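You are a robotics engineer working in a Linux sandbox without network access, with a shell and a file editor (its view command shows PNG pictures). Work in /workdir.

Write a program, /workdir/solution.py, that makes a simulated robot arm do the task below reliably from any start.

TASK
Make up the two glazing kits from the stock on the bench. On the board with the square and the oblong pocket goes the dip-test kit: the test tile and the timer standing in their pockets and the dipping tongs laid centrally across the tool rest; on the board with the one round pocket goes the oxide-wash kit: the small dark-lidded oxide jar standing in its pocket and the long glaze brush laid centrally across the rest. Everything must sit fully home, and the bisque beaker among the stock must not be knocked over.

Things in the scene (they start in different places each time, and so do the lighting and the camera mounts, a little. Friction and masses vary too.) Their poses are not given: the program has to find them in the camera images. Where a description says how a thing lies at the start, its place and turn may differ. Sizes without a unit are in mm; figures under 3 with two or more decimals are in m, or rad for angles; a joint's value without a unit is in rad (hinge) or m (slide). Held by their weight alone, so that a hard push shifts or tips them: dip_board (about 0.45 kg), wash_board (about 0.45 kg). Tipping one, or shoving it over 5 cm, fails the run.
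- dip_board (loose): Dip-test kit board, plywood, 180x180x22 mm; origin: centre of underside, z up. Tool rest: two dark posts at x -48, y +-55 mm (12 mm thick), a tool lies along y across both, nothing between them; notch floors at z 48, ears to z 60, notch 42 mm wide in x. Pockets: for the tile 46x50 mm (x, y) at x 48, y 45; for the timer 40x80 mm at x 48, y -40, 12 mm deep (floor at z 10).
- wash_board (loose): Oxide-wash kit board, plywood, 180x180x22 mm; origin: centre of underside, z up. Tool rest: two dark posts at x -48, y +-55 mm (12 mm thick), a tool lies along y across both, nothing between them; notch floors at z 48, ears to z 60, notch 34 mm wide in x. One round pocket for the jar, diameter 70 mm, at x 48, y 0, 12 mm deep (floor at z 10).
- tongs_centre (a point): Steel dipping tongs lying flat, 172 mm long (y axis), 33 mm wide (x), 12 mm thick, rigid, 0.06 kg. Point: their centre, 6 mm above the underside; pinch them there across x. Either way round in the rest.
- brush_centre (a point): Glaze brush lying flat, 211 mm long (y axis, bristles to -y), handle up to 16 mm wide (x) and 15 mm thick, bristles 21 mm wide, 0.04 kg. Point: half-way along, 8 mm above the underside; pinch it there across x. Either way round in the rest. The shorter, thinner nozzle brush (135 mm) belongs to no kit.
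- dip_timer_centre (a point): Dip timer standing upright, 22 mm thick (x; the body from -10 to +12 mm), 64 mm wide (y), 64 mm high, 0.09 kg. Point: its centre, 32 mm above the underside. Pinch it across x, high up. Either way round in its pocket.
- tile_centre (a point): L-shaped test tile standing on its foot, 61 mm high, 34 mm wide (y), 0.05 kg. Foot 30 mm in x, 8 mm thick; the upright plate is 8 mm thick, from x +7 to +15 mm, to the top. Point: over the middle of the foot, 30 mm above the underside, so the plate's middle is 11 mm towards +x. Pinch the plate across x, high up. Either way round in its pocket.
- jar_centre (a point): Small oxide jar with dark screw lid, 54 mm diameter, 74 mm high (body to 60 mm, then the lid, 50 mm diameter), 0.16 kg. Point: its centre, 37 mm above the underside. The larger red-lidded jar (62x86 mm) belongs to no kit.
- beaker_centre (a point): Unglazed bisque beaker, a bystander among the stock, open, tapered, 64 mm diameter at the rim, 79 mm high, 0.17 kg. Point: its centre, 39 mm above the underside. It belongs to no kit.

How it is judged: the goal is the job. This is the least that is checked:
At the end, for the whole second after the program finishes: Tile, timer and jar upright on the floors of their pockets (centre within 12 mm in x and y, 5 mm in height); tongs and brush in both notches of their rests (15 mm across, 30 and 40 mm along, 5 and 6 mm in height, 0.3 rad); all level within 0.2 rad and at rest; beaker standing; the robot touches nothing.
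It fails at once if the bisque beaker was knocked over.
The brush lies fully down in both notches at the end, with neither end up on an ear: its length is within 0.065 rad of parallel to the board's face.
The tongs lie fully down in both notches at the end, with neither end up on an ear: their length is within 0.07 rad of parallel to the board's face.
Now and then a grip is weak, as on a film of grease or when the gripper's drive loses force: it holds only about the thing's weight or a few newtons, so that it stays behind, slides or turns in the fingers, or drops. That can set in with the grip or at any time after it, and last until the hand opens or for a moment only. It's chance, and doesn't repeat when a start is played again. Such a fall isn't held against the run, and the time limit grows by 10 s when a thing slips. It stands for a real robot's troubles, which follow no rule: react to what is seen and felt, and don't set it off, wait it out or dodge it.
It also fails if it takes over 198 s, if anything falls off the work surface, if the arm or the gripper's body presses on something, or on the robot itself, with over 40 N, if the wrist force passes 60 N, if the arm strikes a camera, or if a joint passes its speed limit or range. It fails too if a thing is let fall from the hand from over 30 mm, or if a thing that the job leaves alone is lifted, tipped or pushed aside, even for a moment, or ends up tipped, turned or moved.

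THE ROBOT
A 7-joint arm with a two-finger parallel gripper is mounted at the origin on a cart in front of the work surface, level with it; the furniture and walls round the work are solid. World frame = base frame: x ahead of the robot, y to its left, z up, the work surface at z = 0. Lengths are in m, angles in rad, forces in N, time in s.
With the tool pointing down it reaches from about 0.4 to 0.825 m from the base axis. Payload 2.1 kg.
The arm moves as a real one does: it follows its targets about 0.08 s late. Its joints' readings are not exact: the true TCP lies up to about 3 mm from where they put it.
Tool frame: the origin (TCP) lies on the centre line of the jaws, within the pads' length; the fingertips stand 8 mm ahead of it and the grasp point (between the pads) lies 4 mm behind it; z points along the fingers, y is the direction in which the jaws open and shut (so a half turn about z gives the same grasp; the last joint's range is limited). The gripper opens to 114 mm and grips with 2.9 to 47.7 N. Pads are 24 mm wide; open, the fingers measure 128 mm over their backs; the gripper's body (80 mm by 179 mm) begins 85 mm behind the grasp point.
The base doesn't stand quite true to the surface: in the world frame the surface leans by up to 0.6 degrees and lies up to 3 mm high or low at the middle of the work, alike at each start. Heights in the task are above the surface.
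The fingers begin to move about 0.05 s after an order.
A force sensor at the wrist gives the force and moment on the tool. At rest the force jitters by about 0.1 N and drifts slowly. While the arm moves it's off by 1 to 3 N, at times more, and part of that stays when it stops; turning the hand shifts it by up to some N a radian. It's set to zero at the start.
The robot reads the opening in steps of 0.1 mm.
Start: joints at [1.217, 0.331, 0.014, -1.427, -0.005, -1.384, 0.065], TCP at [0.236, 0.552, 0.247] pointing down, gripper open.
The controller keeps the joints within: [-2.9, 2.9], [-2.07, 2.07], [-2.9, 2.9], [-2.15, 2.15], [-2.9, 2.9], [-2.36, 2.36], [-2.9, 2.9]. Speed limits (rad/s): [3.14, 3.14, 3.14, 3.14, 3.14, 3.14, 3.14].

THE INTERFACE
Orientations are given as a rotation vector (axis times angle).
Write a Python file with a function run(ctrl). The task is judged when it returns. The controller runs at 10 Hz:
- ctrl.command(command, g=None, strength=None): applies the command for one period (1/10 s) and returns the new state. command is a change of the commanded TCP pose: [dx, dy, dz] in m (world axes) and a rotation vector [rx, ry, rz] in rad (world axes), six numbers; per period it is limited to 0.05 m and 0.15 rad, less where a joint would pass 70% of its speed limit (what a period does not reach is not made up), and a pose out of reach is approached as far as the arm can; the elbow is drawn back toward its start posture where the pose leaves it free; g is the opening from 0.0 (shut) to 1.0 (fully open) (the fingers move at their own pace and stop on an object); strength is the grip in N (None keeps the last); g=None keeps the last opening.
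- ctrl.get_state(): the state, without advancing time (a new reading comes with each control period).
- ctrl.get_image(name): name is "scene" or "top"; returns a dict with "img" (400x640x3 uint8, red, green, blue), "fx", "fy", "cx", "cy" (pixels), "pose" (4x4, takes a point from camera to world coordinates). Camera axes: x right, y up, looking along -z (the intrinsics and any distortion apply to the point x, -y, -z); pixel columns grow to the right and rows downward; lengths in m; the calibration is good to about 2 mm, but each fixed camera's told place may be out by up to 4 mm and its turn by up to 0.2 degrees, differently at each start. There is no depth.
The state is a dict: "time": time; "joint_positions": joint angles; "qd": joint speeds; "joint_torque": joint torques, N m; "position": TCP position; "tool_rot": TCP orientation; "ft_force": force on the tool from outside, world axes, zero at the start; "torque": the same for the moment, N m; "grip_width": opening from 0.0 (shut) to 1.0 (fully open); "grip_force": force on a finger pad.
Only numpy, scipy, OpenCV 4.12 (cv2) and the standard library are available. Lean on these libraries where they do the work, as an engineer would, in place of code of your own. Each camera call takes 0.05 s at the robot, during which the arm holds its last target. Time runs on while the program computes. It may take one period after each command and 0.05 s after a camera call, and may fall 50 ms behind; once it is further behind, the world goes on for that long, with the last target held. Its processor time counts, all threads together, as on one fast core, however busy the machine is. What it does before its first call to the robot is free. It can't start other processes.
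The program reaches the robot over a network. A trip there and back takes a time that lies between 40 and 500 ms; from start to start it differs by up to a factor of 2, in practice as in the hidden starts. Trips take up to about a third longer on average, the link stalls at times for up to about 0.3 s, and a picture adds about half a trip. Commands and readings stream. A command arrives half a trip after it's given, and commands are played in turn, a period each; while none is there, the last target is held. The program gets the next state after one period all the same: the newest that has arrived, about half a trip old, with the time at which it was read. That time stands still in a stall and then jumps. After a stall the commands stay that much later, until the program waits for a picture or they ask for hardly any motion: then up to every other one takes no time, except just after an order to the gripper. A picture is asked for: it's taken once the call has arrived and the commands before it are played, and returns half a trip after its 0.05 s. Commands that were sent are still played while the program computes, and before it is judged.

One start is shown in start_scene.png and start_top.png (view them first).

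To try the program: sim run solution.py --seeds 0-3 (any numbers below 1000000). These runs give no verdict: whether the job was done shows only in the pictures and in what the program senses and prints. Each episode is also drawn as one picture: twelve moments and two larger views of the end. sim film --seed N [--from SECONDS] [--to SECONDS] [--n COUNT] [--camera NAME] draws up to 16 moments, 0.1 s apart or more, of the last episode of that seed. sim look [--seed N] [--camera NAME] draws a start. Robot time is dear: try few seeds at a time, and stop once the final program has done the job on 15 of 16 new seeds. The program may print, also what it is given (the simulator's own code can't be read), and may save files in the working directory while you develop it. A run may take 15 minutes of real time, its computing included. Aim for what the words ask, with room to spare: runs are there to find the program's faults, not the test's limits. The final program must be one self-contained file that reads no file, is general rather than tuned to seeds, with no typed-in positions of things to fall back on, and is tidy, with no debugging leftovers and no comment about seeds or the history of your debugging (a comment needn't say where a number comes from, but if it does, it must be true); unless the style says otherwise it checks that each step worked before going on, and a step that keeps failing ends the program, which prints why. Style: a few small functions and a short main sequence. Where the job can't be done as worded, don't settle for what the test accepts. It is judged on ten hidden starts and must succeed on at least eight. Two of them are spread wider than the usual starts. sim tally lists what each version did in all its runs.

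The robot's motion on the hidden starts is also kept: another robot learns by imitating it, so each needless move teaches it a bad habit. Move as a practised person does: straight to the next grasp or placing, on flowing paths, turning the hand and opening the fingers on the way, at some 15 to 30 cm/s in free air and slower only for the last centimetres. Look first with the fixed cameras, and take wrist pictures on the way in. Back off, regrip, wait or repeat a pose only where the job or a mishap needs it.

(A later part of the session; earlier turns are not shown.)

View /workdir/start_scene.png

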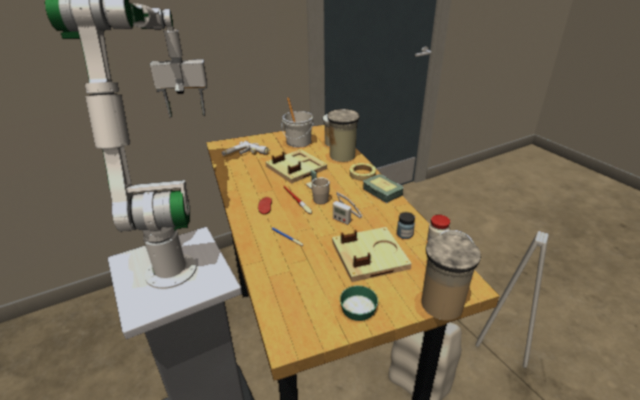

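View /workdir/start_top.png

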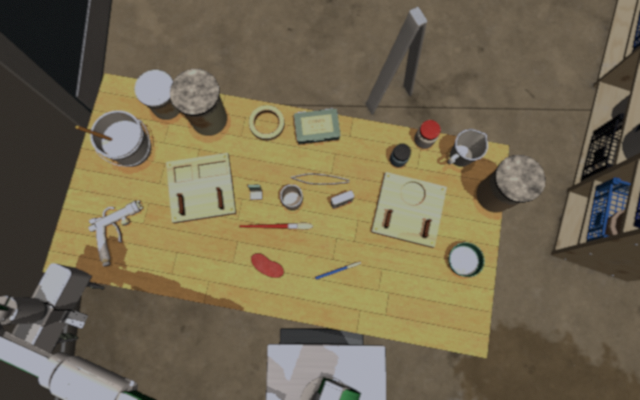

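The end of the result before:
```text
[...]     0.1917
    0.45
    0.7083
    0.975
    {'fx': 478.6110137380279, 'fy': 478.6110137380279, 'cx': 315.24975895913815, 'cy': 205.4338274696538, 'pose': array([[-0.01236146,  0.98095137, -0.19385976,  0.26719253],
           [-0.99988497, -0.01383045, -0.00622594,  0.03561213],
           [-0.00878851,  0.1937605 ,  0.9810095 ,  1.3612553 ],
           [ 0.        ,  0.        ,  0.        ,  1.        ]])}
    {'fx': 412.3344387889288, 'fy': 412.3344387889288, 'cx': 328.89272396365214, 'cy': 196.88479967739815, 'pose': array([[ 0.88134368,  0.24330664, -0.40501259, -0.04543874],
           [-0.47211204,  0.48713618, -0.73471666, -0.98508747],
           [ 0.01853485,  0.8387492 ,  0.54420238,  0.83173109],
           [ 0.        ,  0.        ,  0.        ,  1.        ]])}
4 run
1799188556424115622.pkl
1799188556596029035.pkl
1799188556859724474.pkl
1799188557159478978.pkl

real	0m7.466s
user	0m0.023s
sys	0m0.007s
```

```bash
cd /workdir; i=0; for f in cap/1*.pkl; do mv $f cap/s$i.pkl; i=$((i+1)); done
python -c "
import cv2,numpy as np,pickle
T=[];S=[]
for s in range(4):
  d=pickle.load(open(f'cap/s{s}.pkl','rb'))
  a,b=d['top',0]['img'].astype(float),d['top',1]['img'].astype(float)
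  l=cv2.imread(f'look/top_{s}.png')[...,::-1]
  print((a-b).std(),(a-l).std(),a.mean(),b.mean())
  T.append(cv2.resize(d['top',0]['img'][125:265,150:470,::-1],None,fx=6,fy=6,interpolation=cv2.INTER_CUBIC))
  S.append(cv2.resize(d['scene',0]['img'][145:285,240:450,::-1],None,fx=5,fy=5,interpolation=cv2.INTER_CUBIC))
cv2.imwrite('z0.png',np.vstack(T[:2]));cv2.imwrite('z1.png',np.vstack(T[2:]))
cv2.imwrite('z2.png',np.vstack([np.hstack(S[:2]),np.hstack(S[2:])]))
"
```

View /workdir/z0.png

View /workdir/z1.png

View /workdir/z2.png

```text
0.8445756024903113 26.763188052198192 109.38038802083334 109.38119140625
0.8016941981240133 31.71405713821568 112.56817838541667 112.57014322916666
0.8292058454029955 31.68668190376549 110.44679296875 110.4490078125
0.8426033436275429 27.027185913934442 111.80370703125 111.80343489583333
```

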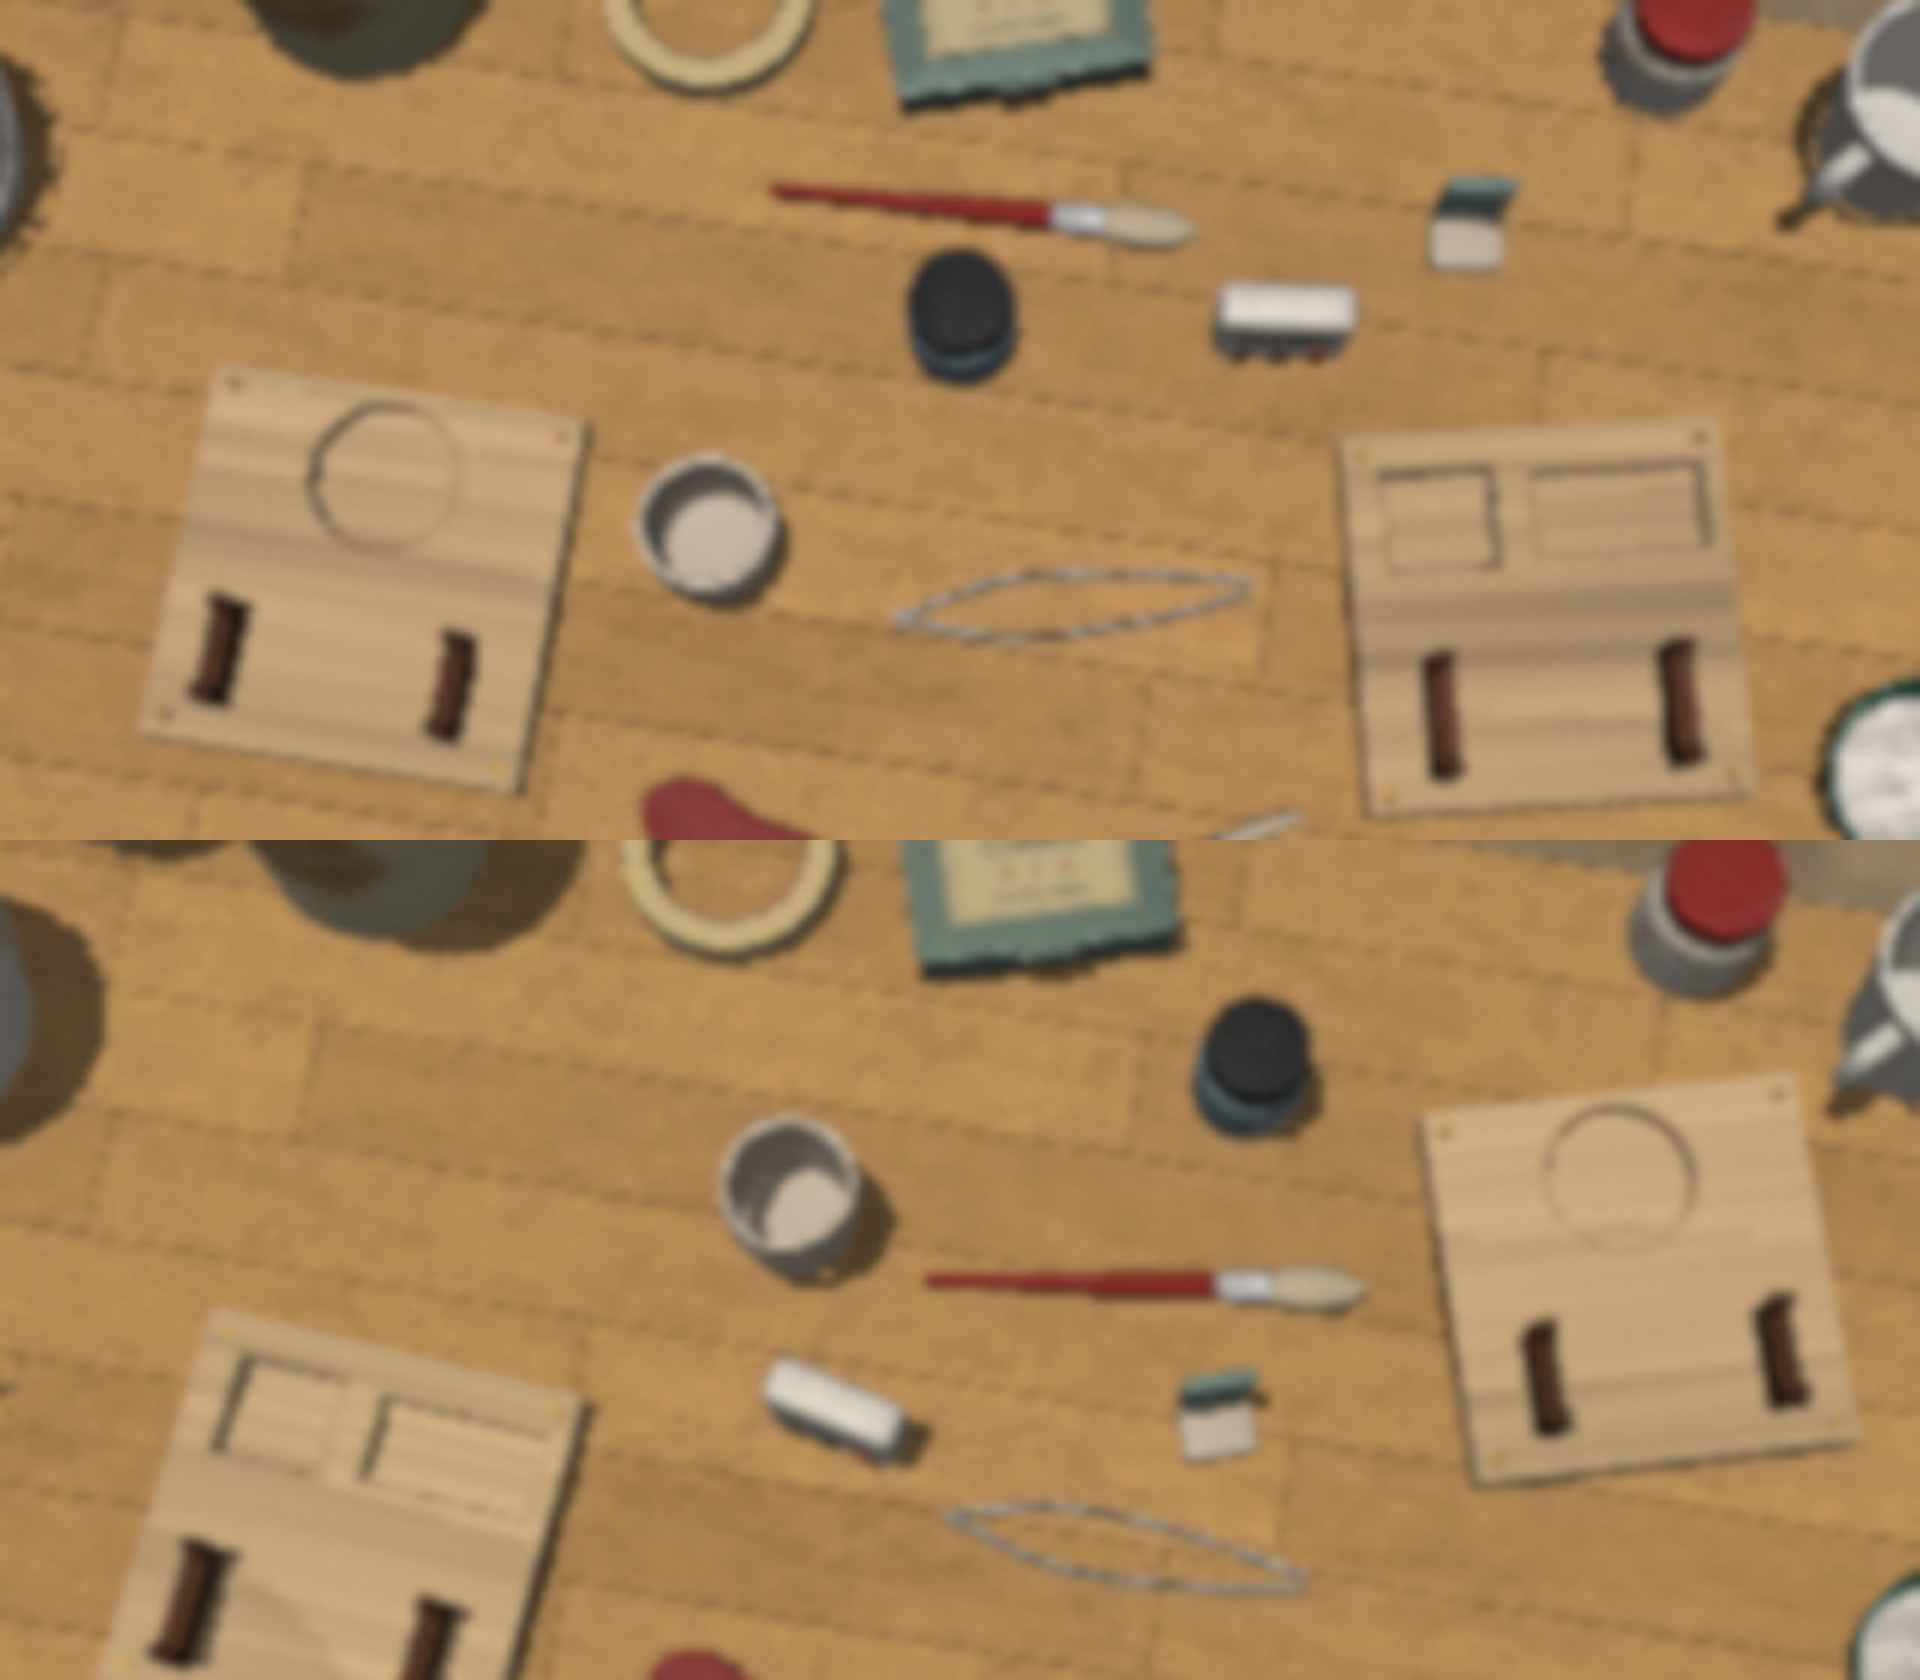

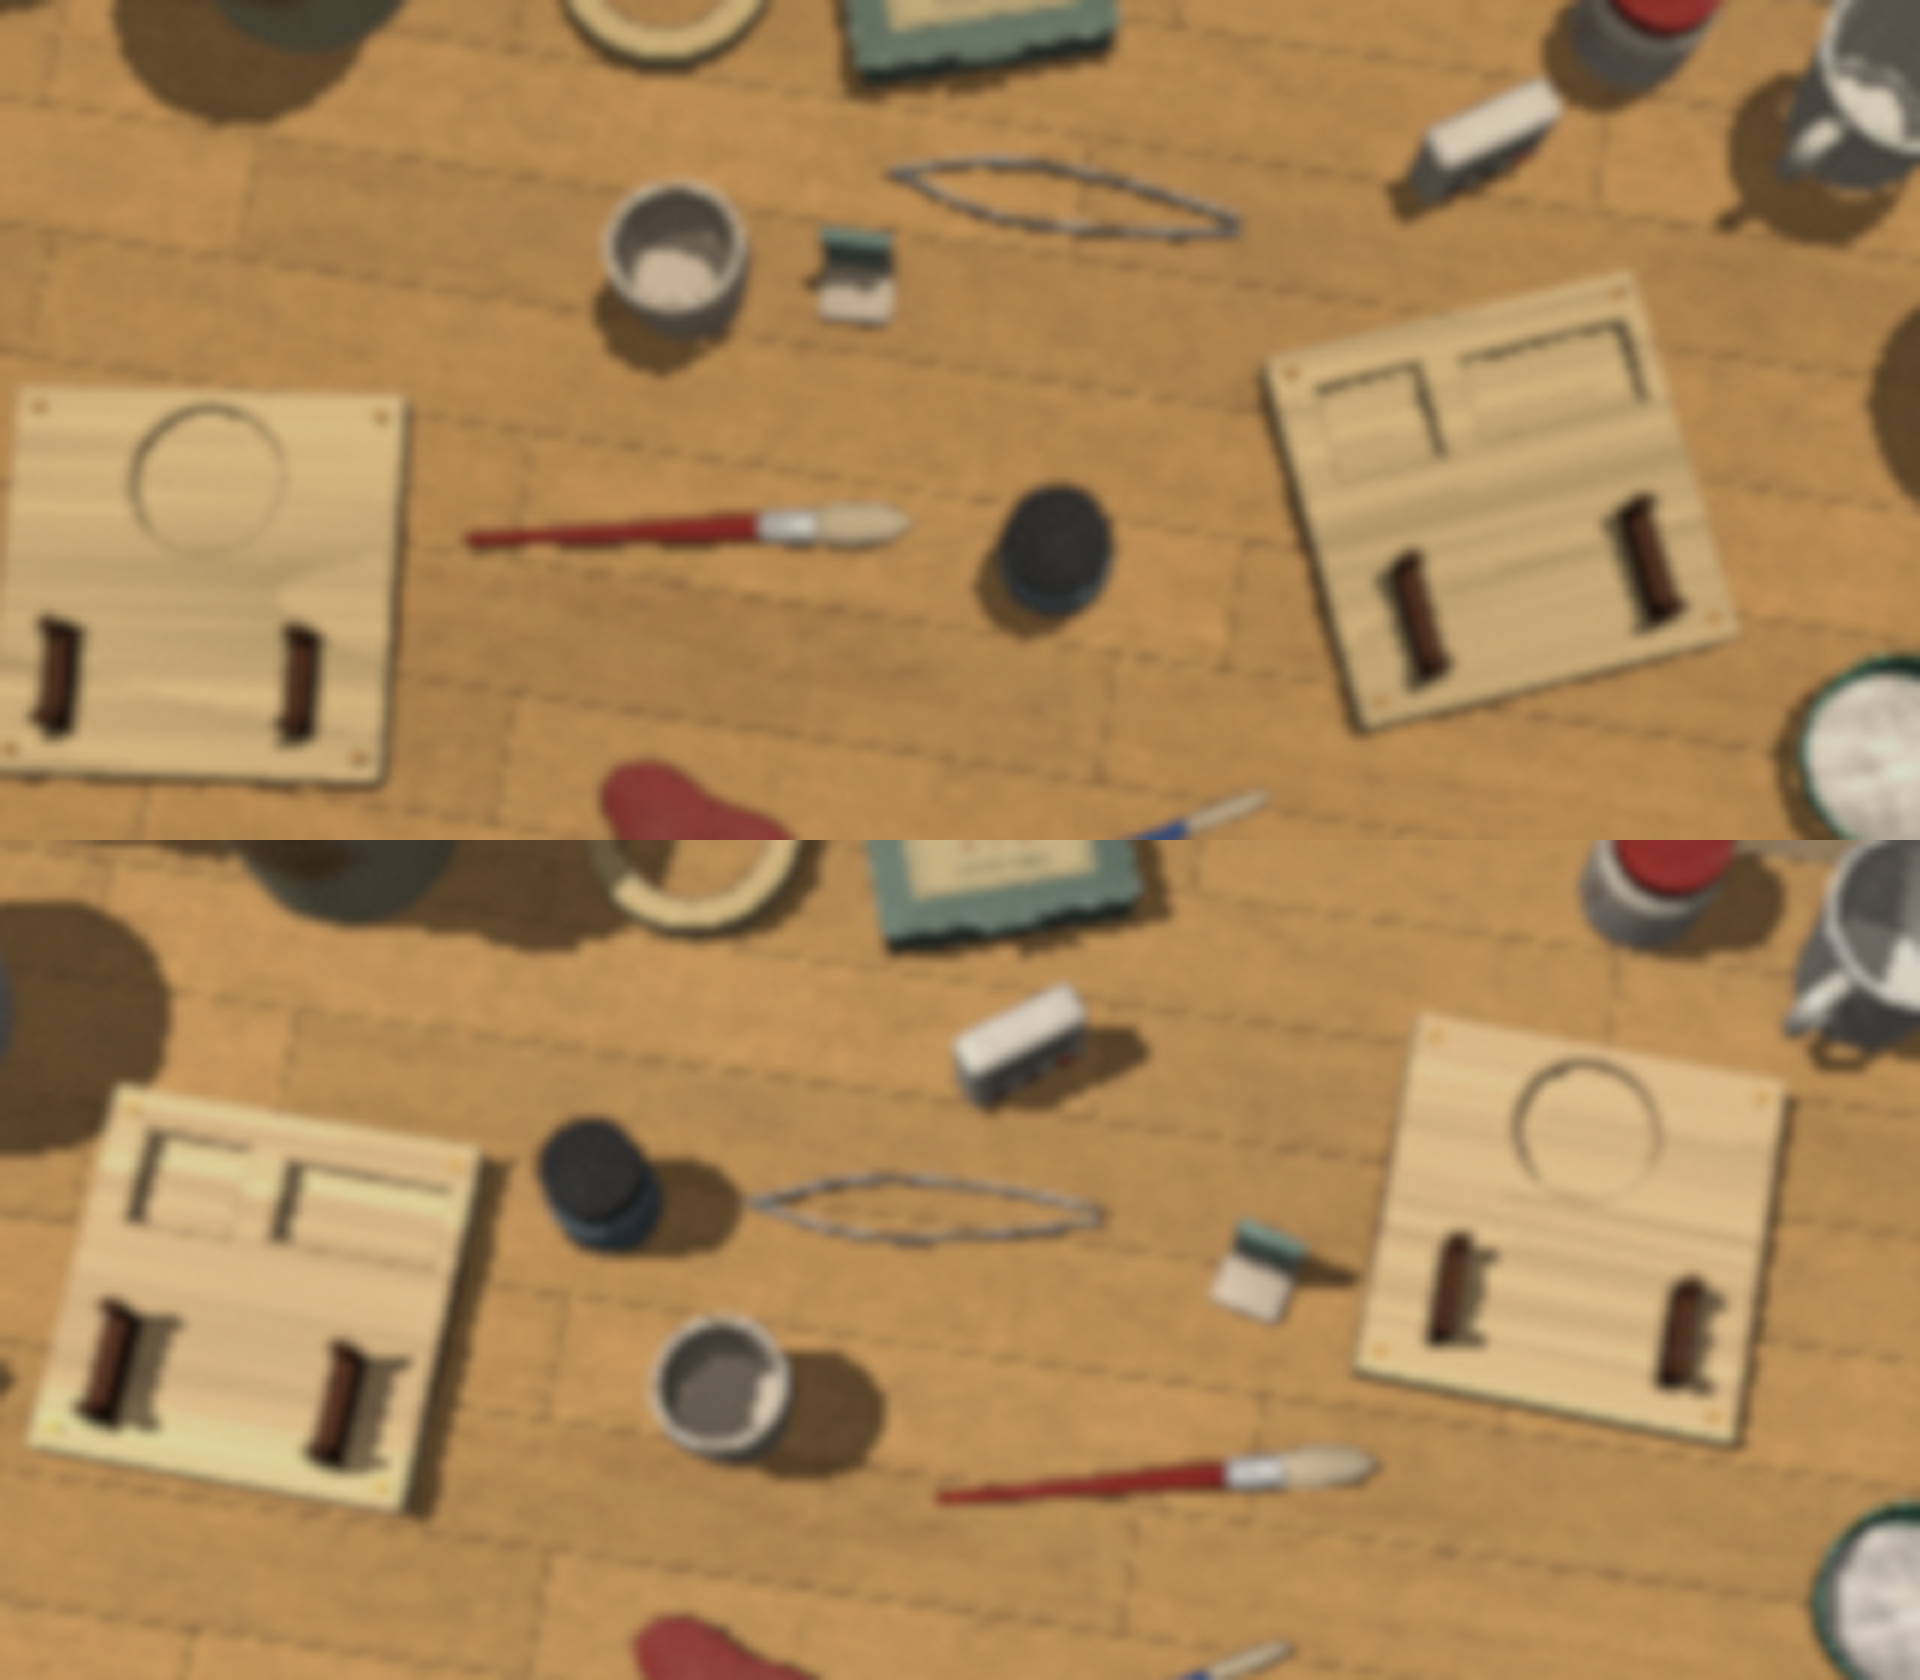

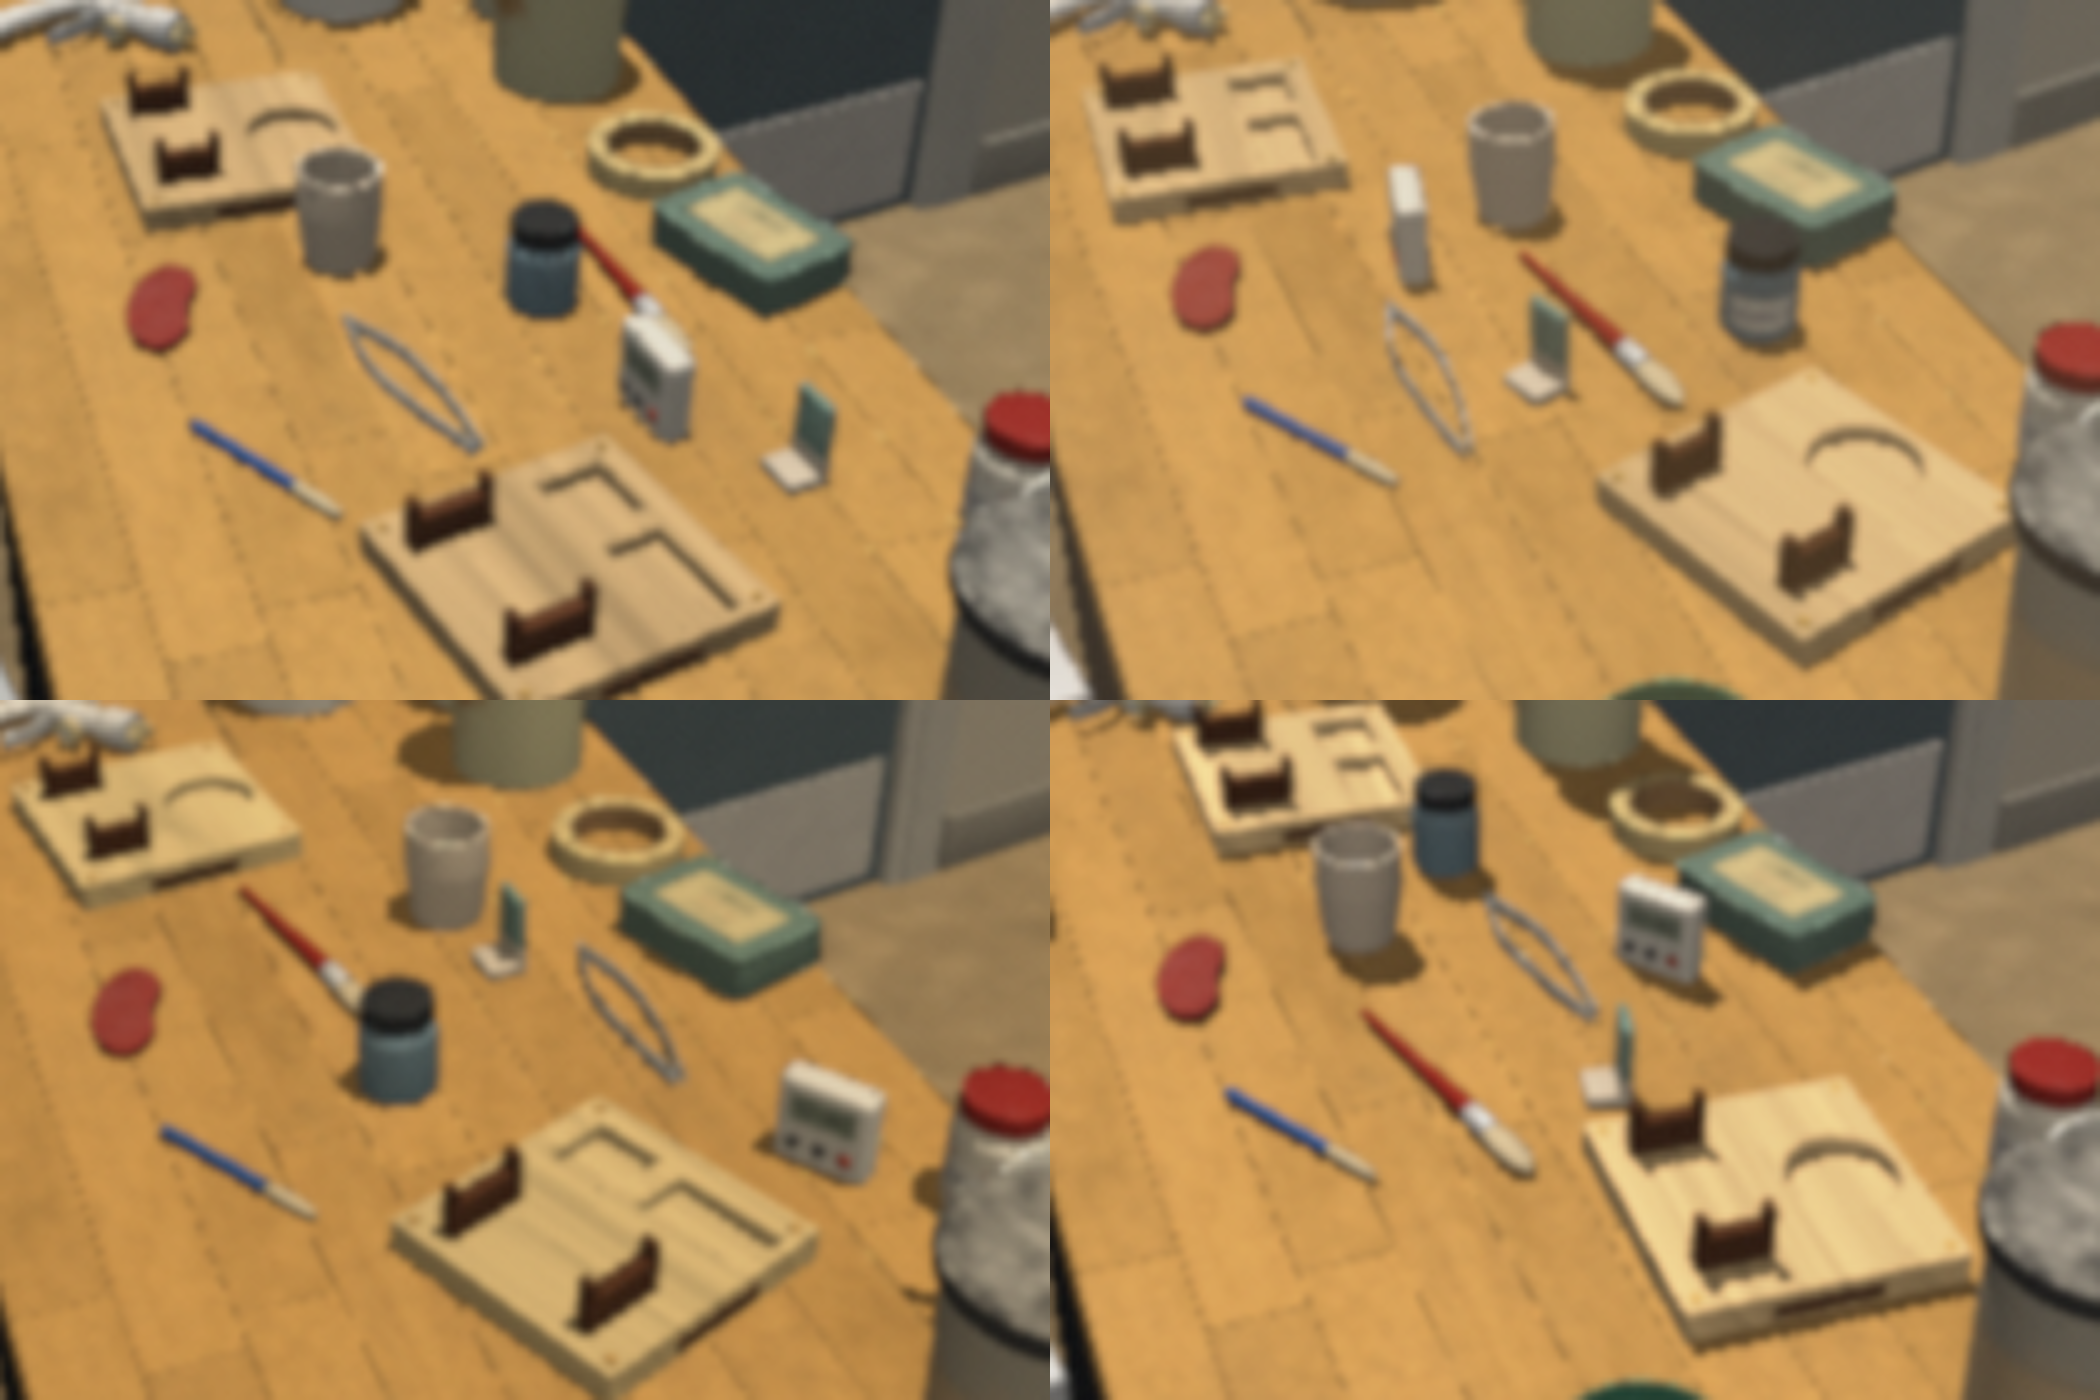

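```bash
cd /workdir; mkdir -p dev; mv cap.py dev/; rm m_*.png z?.png
for s in $(seq 24 59); do for c in top scene; do f=$(sim look --seed $s --camera $c | cut -d' ' -f2); mv $f look/${c}_$s.png; done; done
cat > dev/reg.py <<'E'
import cv2,numpy as np,pickle
from scipy.optimize import least_squares
from scipy.spatial.transform import Rotation as R
caps=[pickle.load(open(f'cap/s{s}.pkl','rb')) for s in (1,2,3,0)]
for s,d in enumerate(caps): print((d['top',0]['img'].astype(float)-cv2.imread(f'look/top_{s}.png')[...,::-1]).std())
def proj(c,P,pose=None):
    T=c['pose'] if pose is None else pose
    q=(P-T[:3,3])@T[:3,:3]
    return np.stack([c['cx']-c['fx']*q[...,0]/q[...,2],c['cy']+c['fy']*q[...,1]/q[...,2]],-1)
X,Y=np.meshgrid(np.arange(.9,.1,-.002),np.arange(.85,-.6,-.002),indexing='ij');G=np.stack([X,Y,0*X],-1)
def ortho(c,img,pose=None):
    return cv2.remap(img,proj(c,G,pose).astype('f4'),None,cv2.INTER_CUBIC)
poly=None
def feat(o):
    o=o.astype('f4')+1; ch=o/o.sum(2,keepdims=True); m=np.median(ch[100:300,200:600].reshape(-1,3),0)
    L=o[...,1:].sum(2); med=np.median(L[100:300,200:600])
    ok=((np.abs(ch-m).sum(2)<.05)&(L>.75*med)).astype('u1'); ok=cv2.erode(ok,np.ones((7,7))).astype('f4')
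    g=np.log(L); b=lambda s:cv2.GaussianBlur(g*ok,(0,0),s)/(cv2.GaussianBlur(ok,(0,0),s)+1e-4)
    return (b(1.5)-b(8))*ok,ok
def mv(T,p):
    T=T.copy();T[:3,:3]=R.from_rotvec(p[:3]).as_matrix()@T[:3,:3];T[:3,3]+=p[3:];return T
sift=cv2.SIFT_create(contrastThreshold=.02)
def back(c,uv,z):
    d=np.c_[(uv[:,0]-c['cx'])/c['fx'],-(uv[:,1]-c['cy'])/c['fy'],-np.ones(len(uv))]@c['pose'][:3,:3].T
    o=c['pose'][:3,3];return o+d*((z-o[2])/d[:,2:])
from scipy.ndimage import map_coordinates
def register(ref,img):
    k0,d0=sift.detectAndCompute(ref['img'],None);k1,d1=sift.detectAndCompute(img,None)
    m=[a for a,b in cv2.BFMatcher().knnMatch(d0,d1,2) if a.distance<.75*b.distance]
    P=back(ref,np.array([k0[a.queryIdx].pt for a in m]),.02);u=np.array([k1[a.trainIdx].pt for a in m])
    k=(P[:,0]>.25)&(P[:,0]<.9)&(P[:,1]>-.55)&(P[:,1]<.75);P,u=P[k],u[k]
    p=np.zeros(6)
    for fs in (8,1.5): p=least_squares(lambda p:np.r_[(proj(ref,P,mv(ref['pose'],p))-u).ravel(),p[3:]*60],p,loss='cauchy',f_scale=fs,x_scale=.01).x
    T=mv(ref['pose'],p); f0,o0=feat(ortho(ref,ref['img']))
    for bl in (13,5,1):
        f1,o1=feat(ortho(ref,img,T))
        cc,H=cv2.findTransformECC(f0,f1,np.eye(3,dtype='f4'),cv2.MOTION_HOMOGRAPHY,(3,25,1e-5),o1.astype('u1'),bl)
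        g=np.array([[a,b] for a in range(150,650,50) for b in range(60,330,40)],float);h=cv2.perspectiveTransform(g[None],H.astype(float))[0]
        W=lambda g:np.c_[.9-.002*g[:,1],.85-.002*g[:,0],0*g[:,0]]
        u=proj(ref,W(h),T);T=mv(T,least_squares(lambda p:(proj(ref,W(g),mv(T,p))-u).ravel(),np.zeros(6)).x)
    return T,cc
def one(s):
    cv2.setNumThreads(1);d={}
    for n in ('top','scene'):
        ref=caps[0][n,0];img=cv2.imread(f'look/{n}_{s}.png')[...,::-1].copy()
        try:T,cc=register(ref,img)
        except Exception as e: T,cc=ref['pose'],0
        d[n]=dict(ref,img=img,pose=T,cc=cc)
        if s<4:
            P=np.array([[.6,.3,0],[.6,0,0],[.6,-.3,0]]);print(s,n,np.round(1000*(back(caps[s][n,0],proj(ref,P,T),0)-P)[:,:2].ravel(),1))
    return d
if __name__=='__main__':
    from multiprocessing import Pool
    out=Pool(4).map(one,range(60));print([(s,round(d['top']['cc'],2),round(d['scene']['cc'],2)) for s,d in enumerate(out)])
    pickle.dump(out,open('dev/set.pkl','wb'))
    cv2.imwrite('v.png',np.vstack([ortho(caps[0][n,0],caps[0][n,0]['img']) for n in('top','scene')])[...,::-1].repeat(2,0).repeat(2,1))
    ims=[ortho(d['top'],d['top']['img'])[20:290,160:640] for d in out[24:48]]
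    cv2.imwrite('v2.png',np.vstack([np.hstack(ims[i*4:i*4+4]) for i in range(6)])[...,::-1])
E
time OMP_NUM_THREADS=1 OPENBLAS_NUM_THREADS=1 python dev/reg.py
```

View /workdir/v.png

View /workdir/v2.png

```text
0.9149334606442223
0.9348685678148936
0.9830982008812177
0.9600204761405372
0 top [ 0. -0. -0. -0. -0. -0.]
0 scene [ 0.   0.   0.  -0.   0.  -0.1]
1 top [-6.3  4.8 -5.8  5.3 -5.3  6. ]
1 scene [-1.5 -2.8 -0.4 -2.1  0.8 -1.2]
2 top [0.5 1.7 1.  1.4 1.4 1.2]
2 scene [-4.4  0.8 -3.3  2.1 -2.2  3.2]
3 top [-3.9 -2.8 -2.6 -2.7 -1.2 -2.9]
3 scene [ -6.7 -10.7  -4.2  -6.3  -1.7  -3. ]
[(0, 1.0, 0.99), (1, 0.88, 0.75), (2, 0.89, 0.76), (3, 0.87, 0.75), (4, 0.84, 0.69), (5, 0.84, 0.72), (6, 0.88, 0.71), (7, 0.81, 0.68), (8, 0.86, 0.72), (9, 0.86, 0.72), (10, 0.84, 0.71), (11, 0.86, 0.74), (12, 0.9, 0.75), (13, 0.77, 0.67), (14, 0.88, 0.74), (15, 0.87, 0.74), (16, 0.8, 0.64), (17, 0.86, 0.72), (18, 0.88, 0.75), (19, 0.87, 0.74), (20, 0.83, 0.63), (21, 0.87, 0.73), (22, 0.8, 0.66), (23, 0.69, 0.62), (24, 0.86, 0.68), (25, 0.63, 0.34), (26, 0.89, 0.77), (27, 0.84, 0.7), (28, 0.83, 0.7), (29, 0.88, 0.76), (30, 0.86, 0.58), (31, 0.8, 0.64), (32, 0.86, 0.72), (33, 0.77, 0.62), (34, 0.78, 0.69), (35, 0.86, 0.73), (36, 0.81, 0.64), (37, 0.89, 0.75), (38, 0.89, 0.72), (39, 0.89, 0.75), (40, 0.81, 0.69), (41, 0.88, 0.75), (42, 0.76, 0.62), (43, 0.82, 0.66), (44, 0.76, 0.52), (45, 0.86, 0.72), (46, 0.77, 0.65), (47, 0.84, 0.69), (48, 0.87, 0.73), (49, 0.79, 0.68), (50, 0.87, 0.74), (51, 0.79, 0.66), (52, 0.25, 0.3), (53, 0.88, 0.75), (54, 0.84, 0.7), (55, 0.81, 0.68), (56, 0.75, 0.57), (57, 0.88, 0.75), (58, 0.9, 0), (59, 0.82, 0.7)]

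real	0m31.880s
user	1m53.988s
sys	0m0.449s
```

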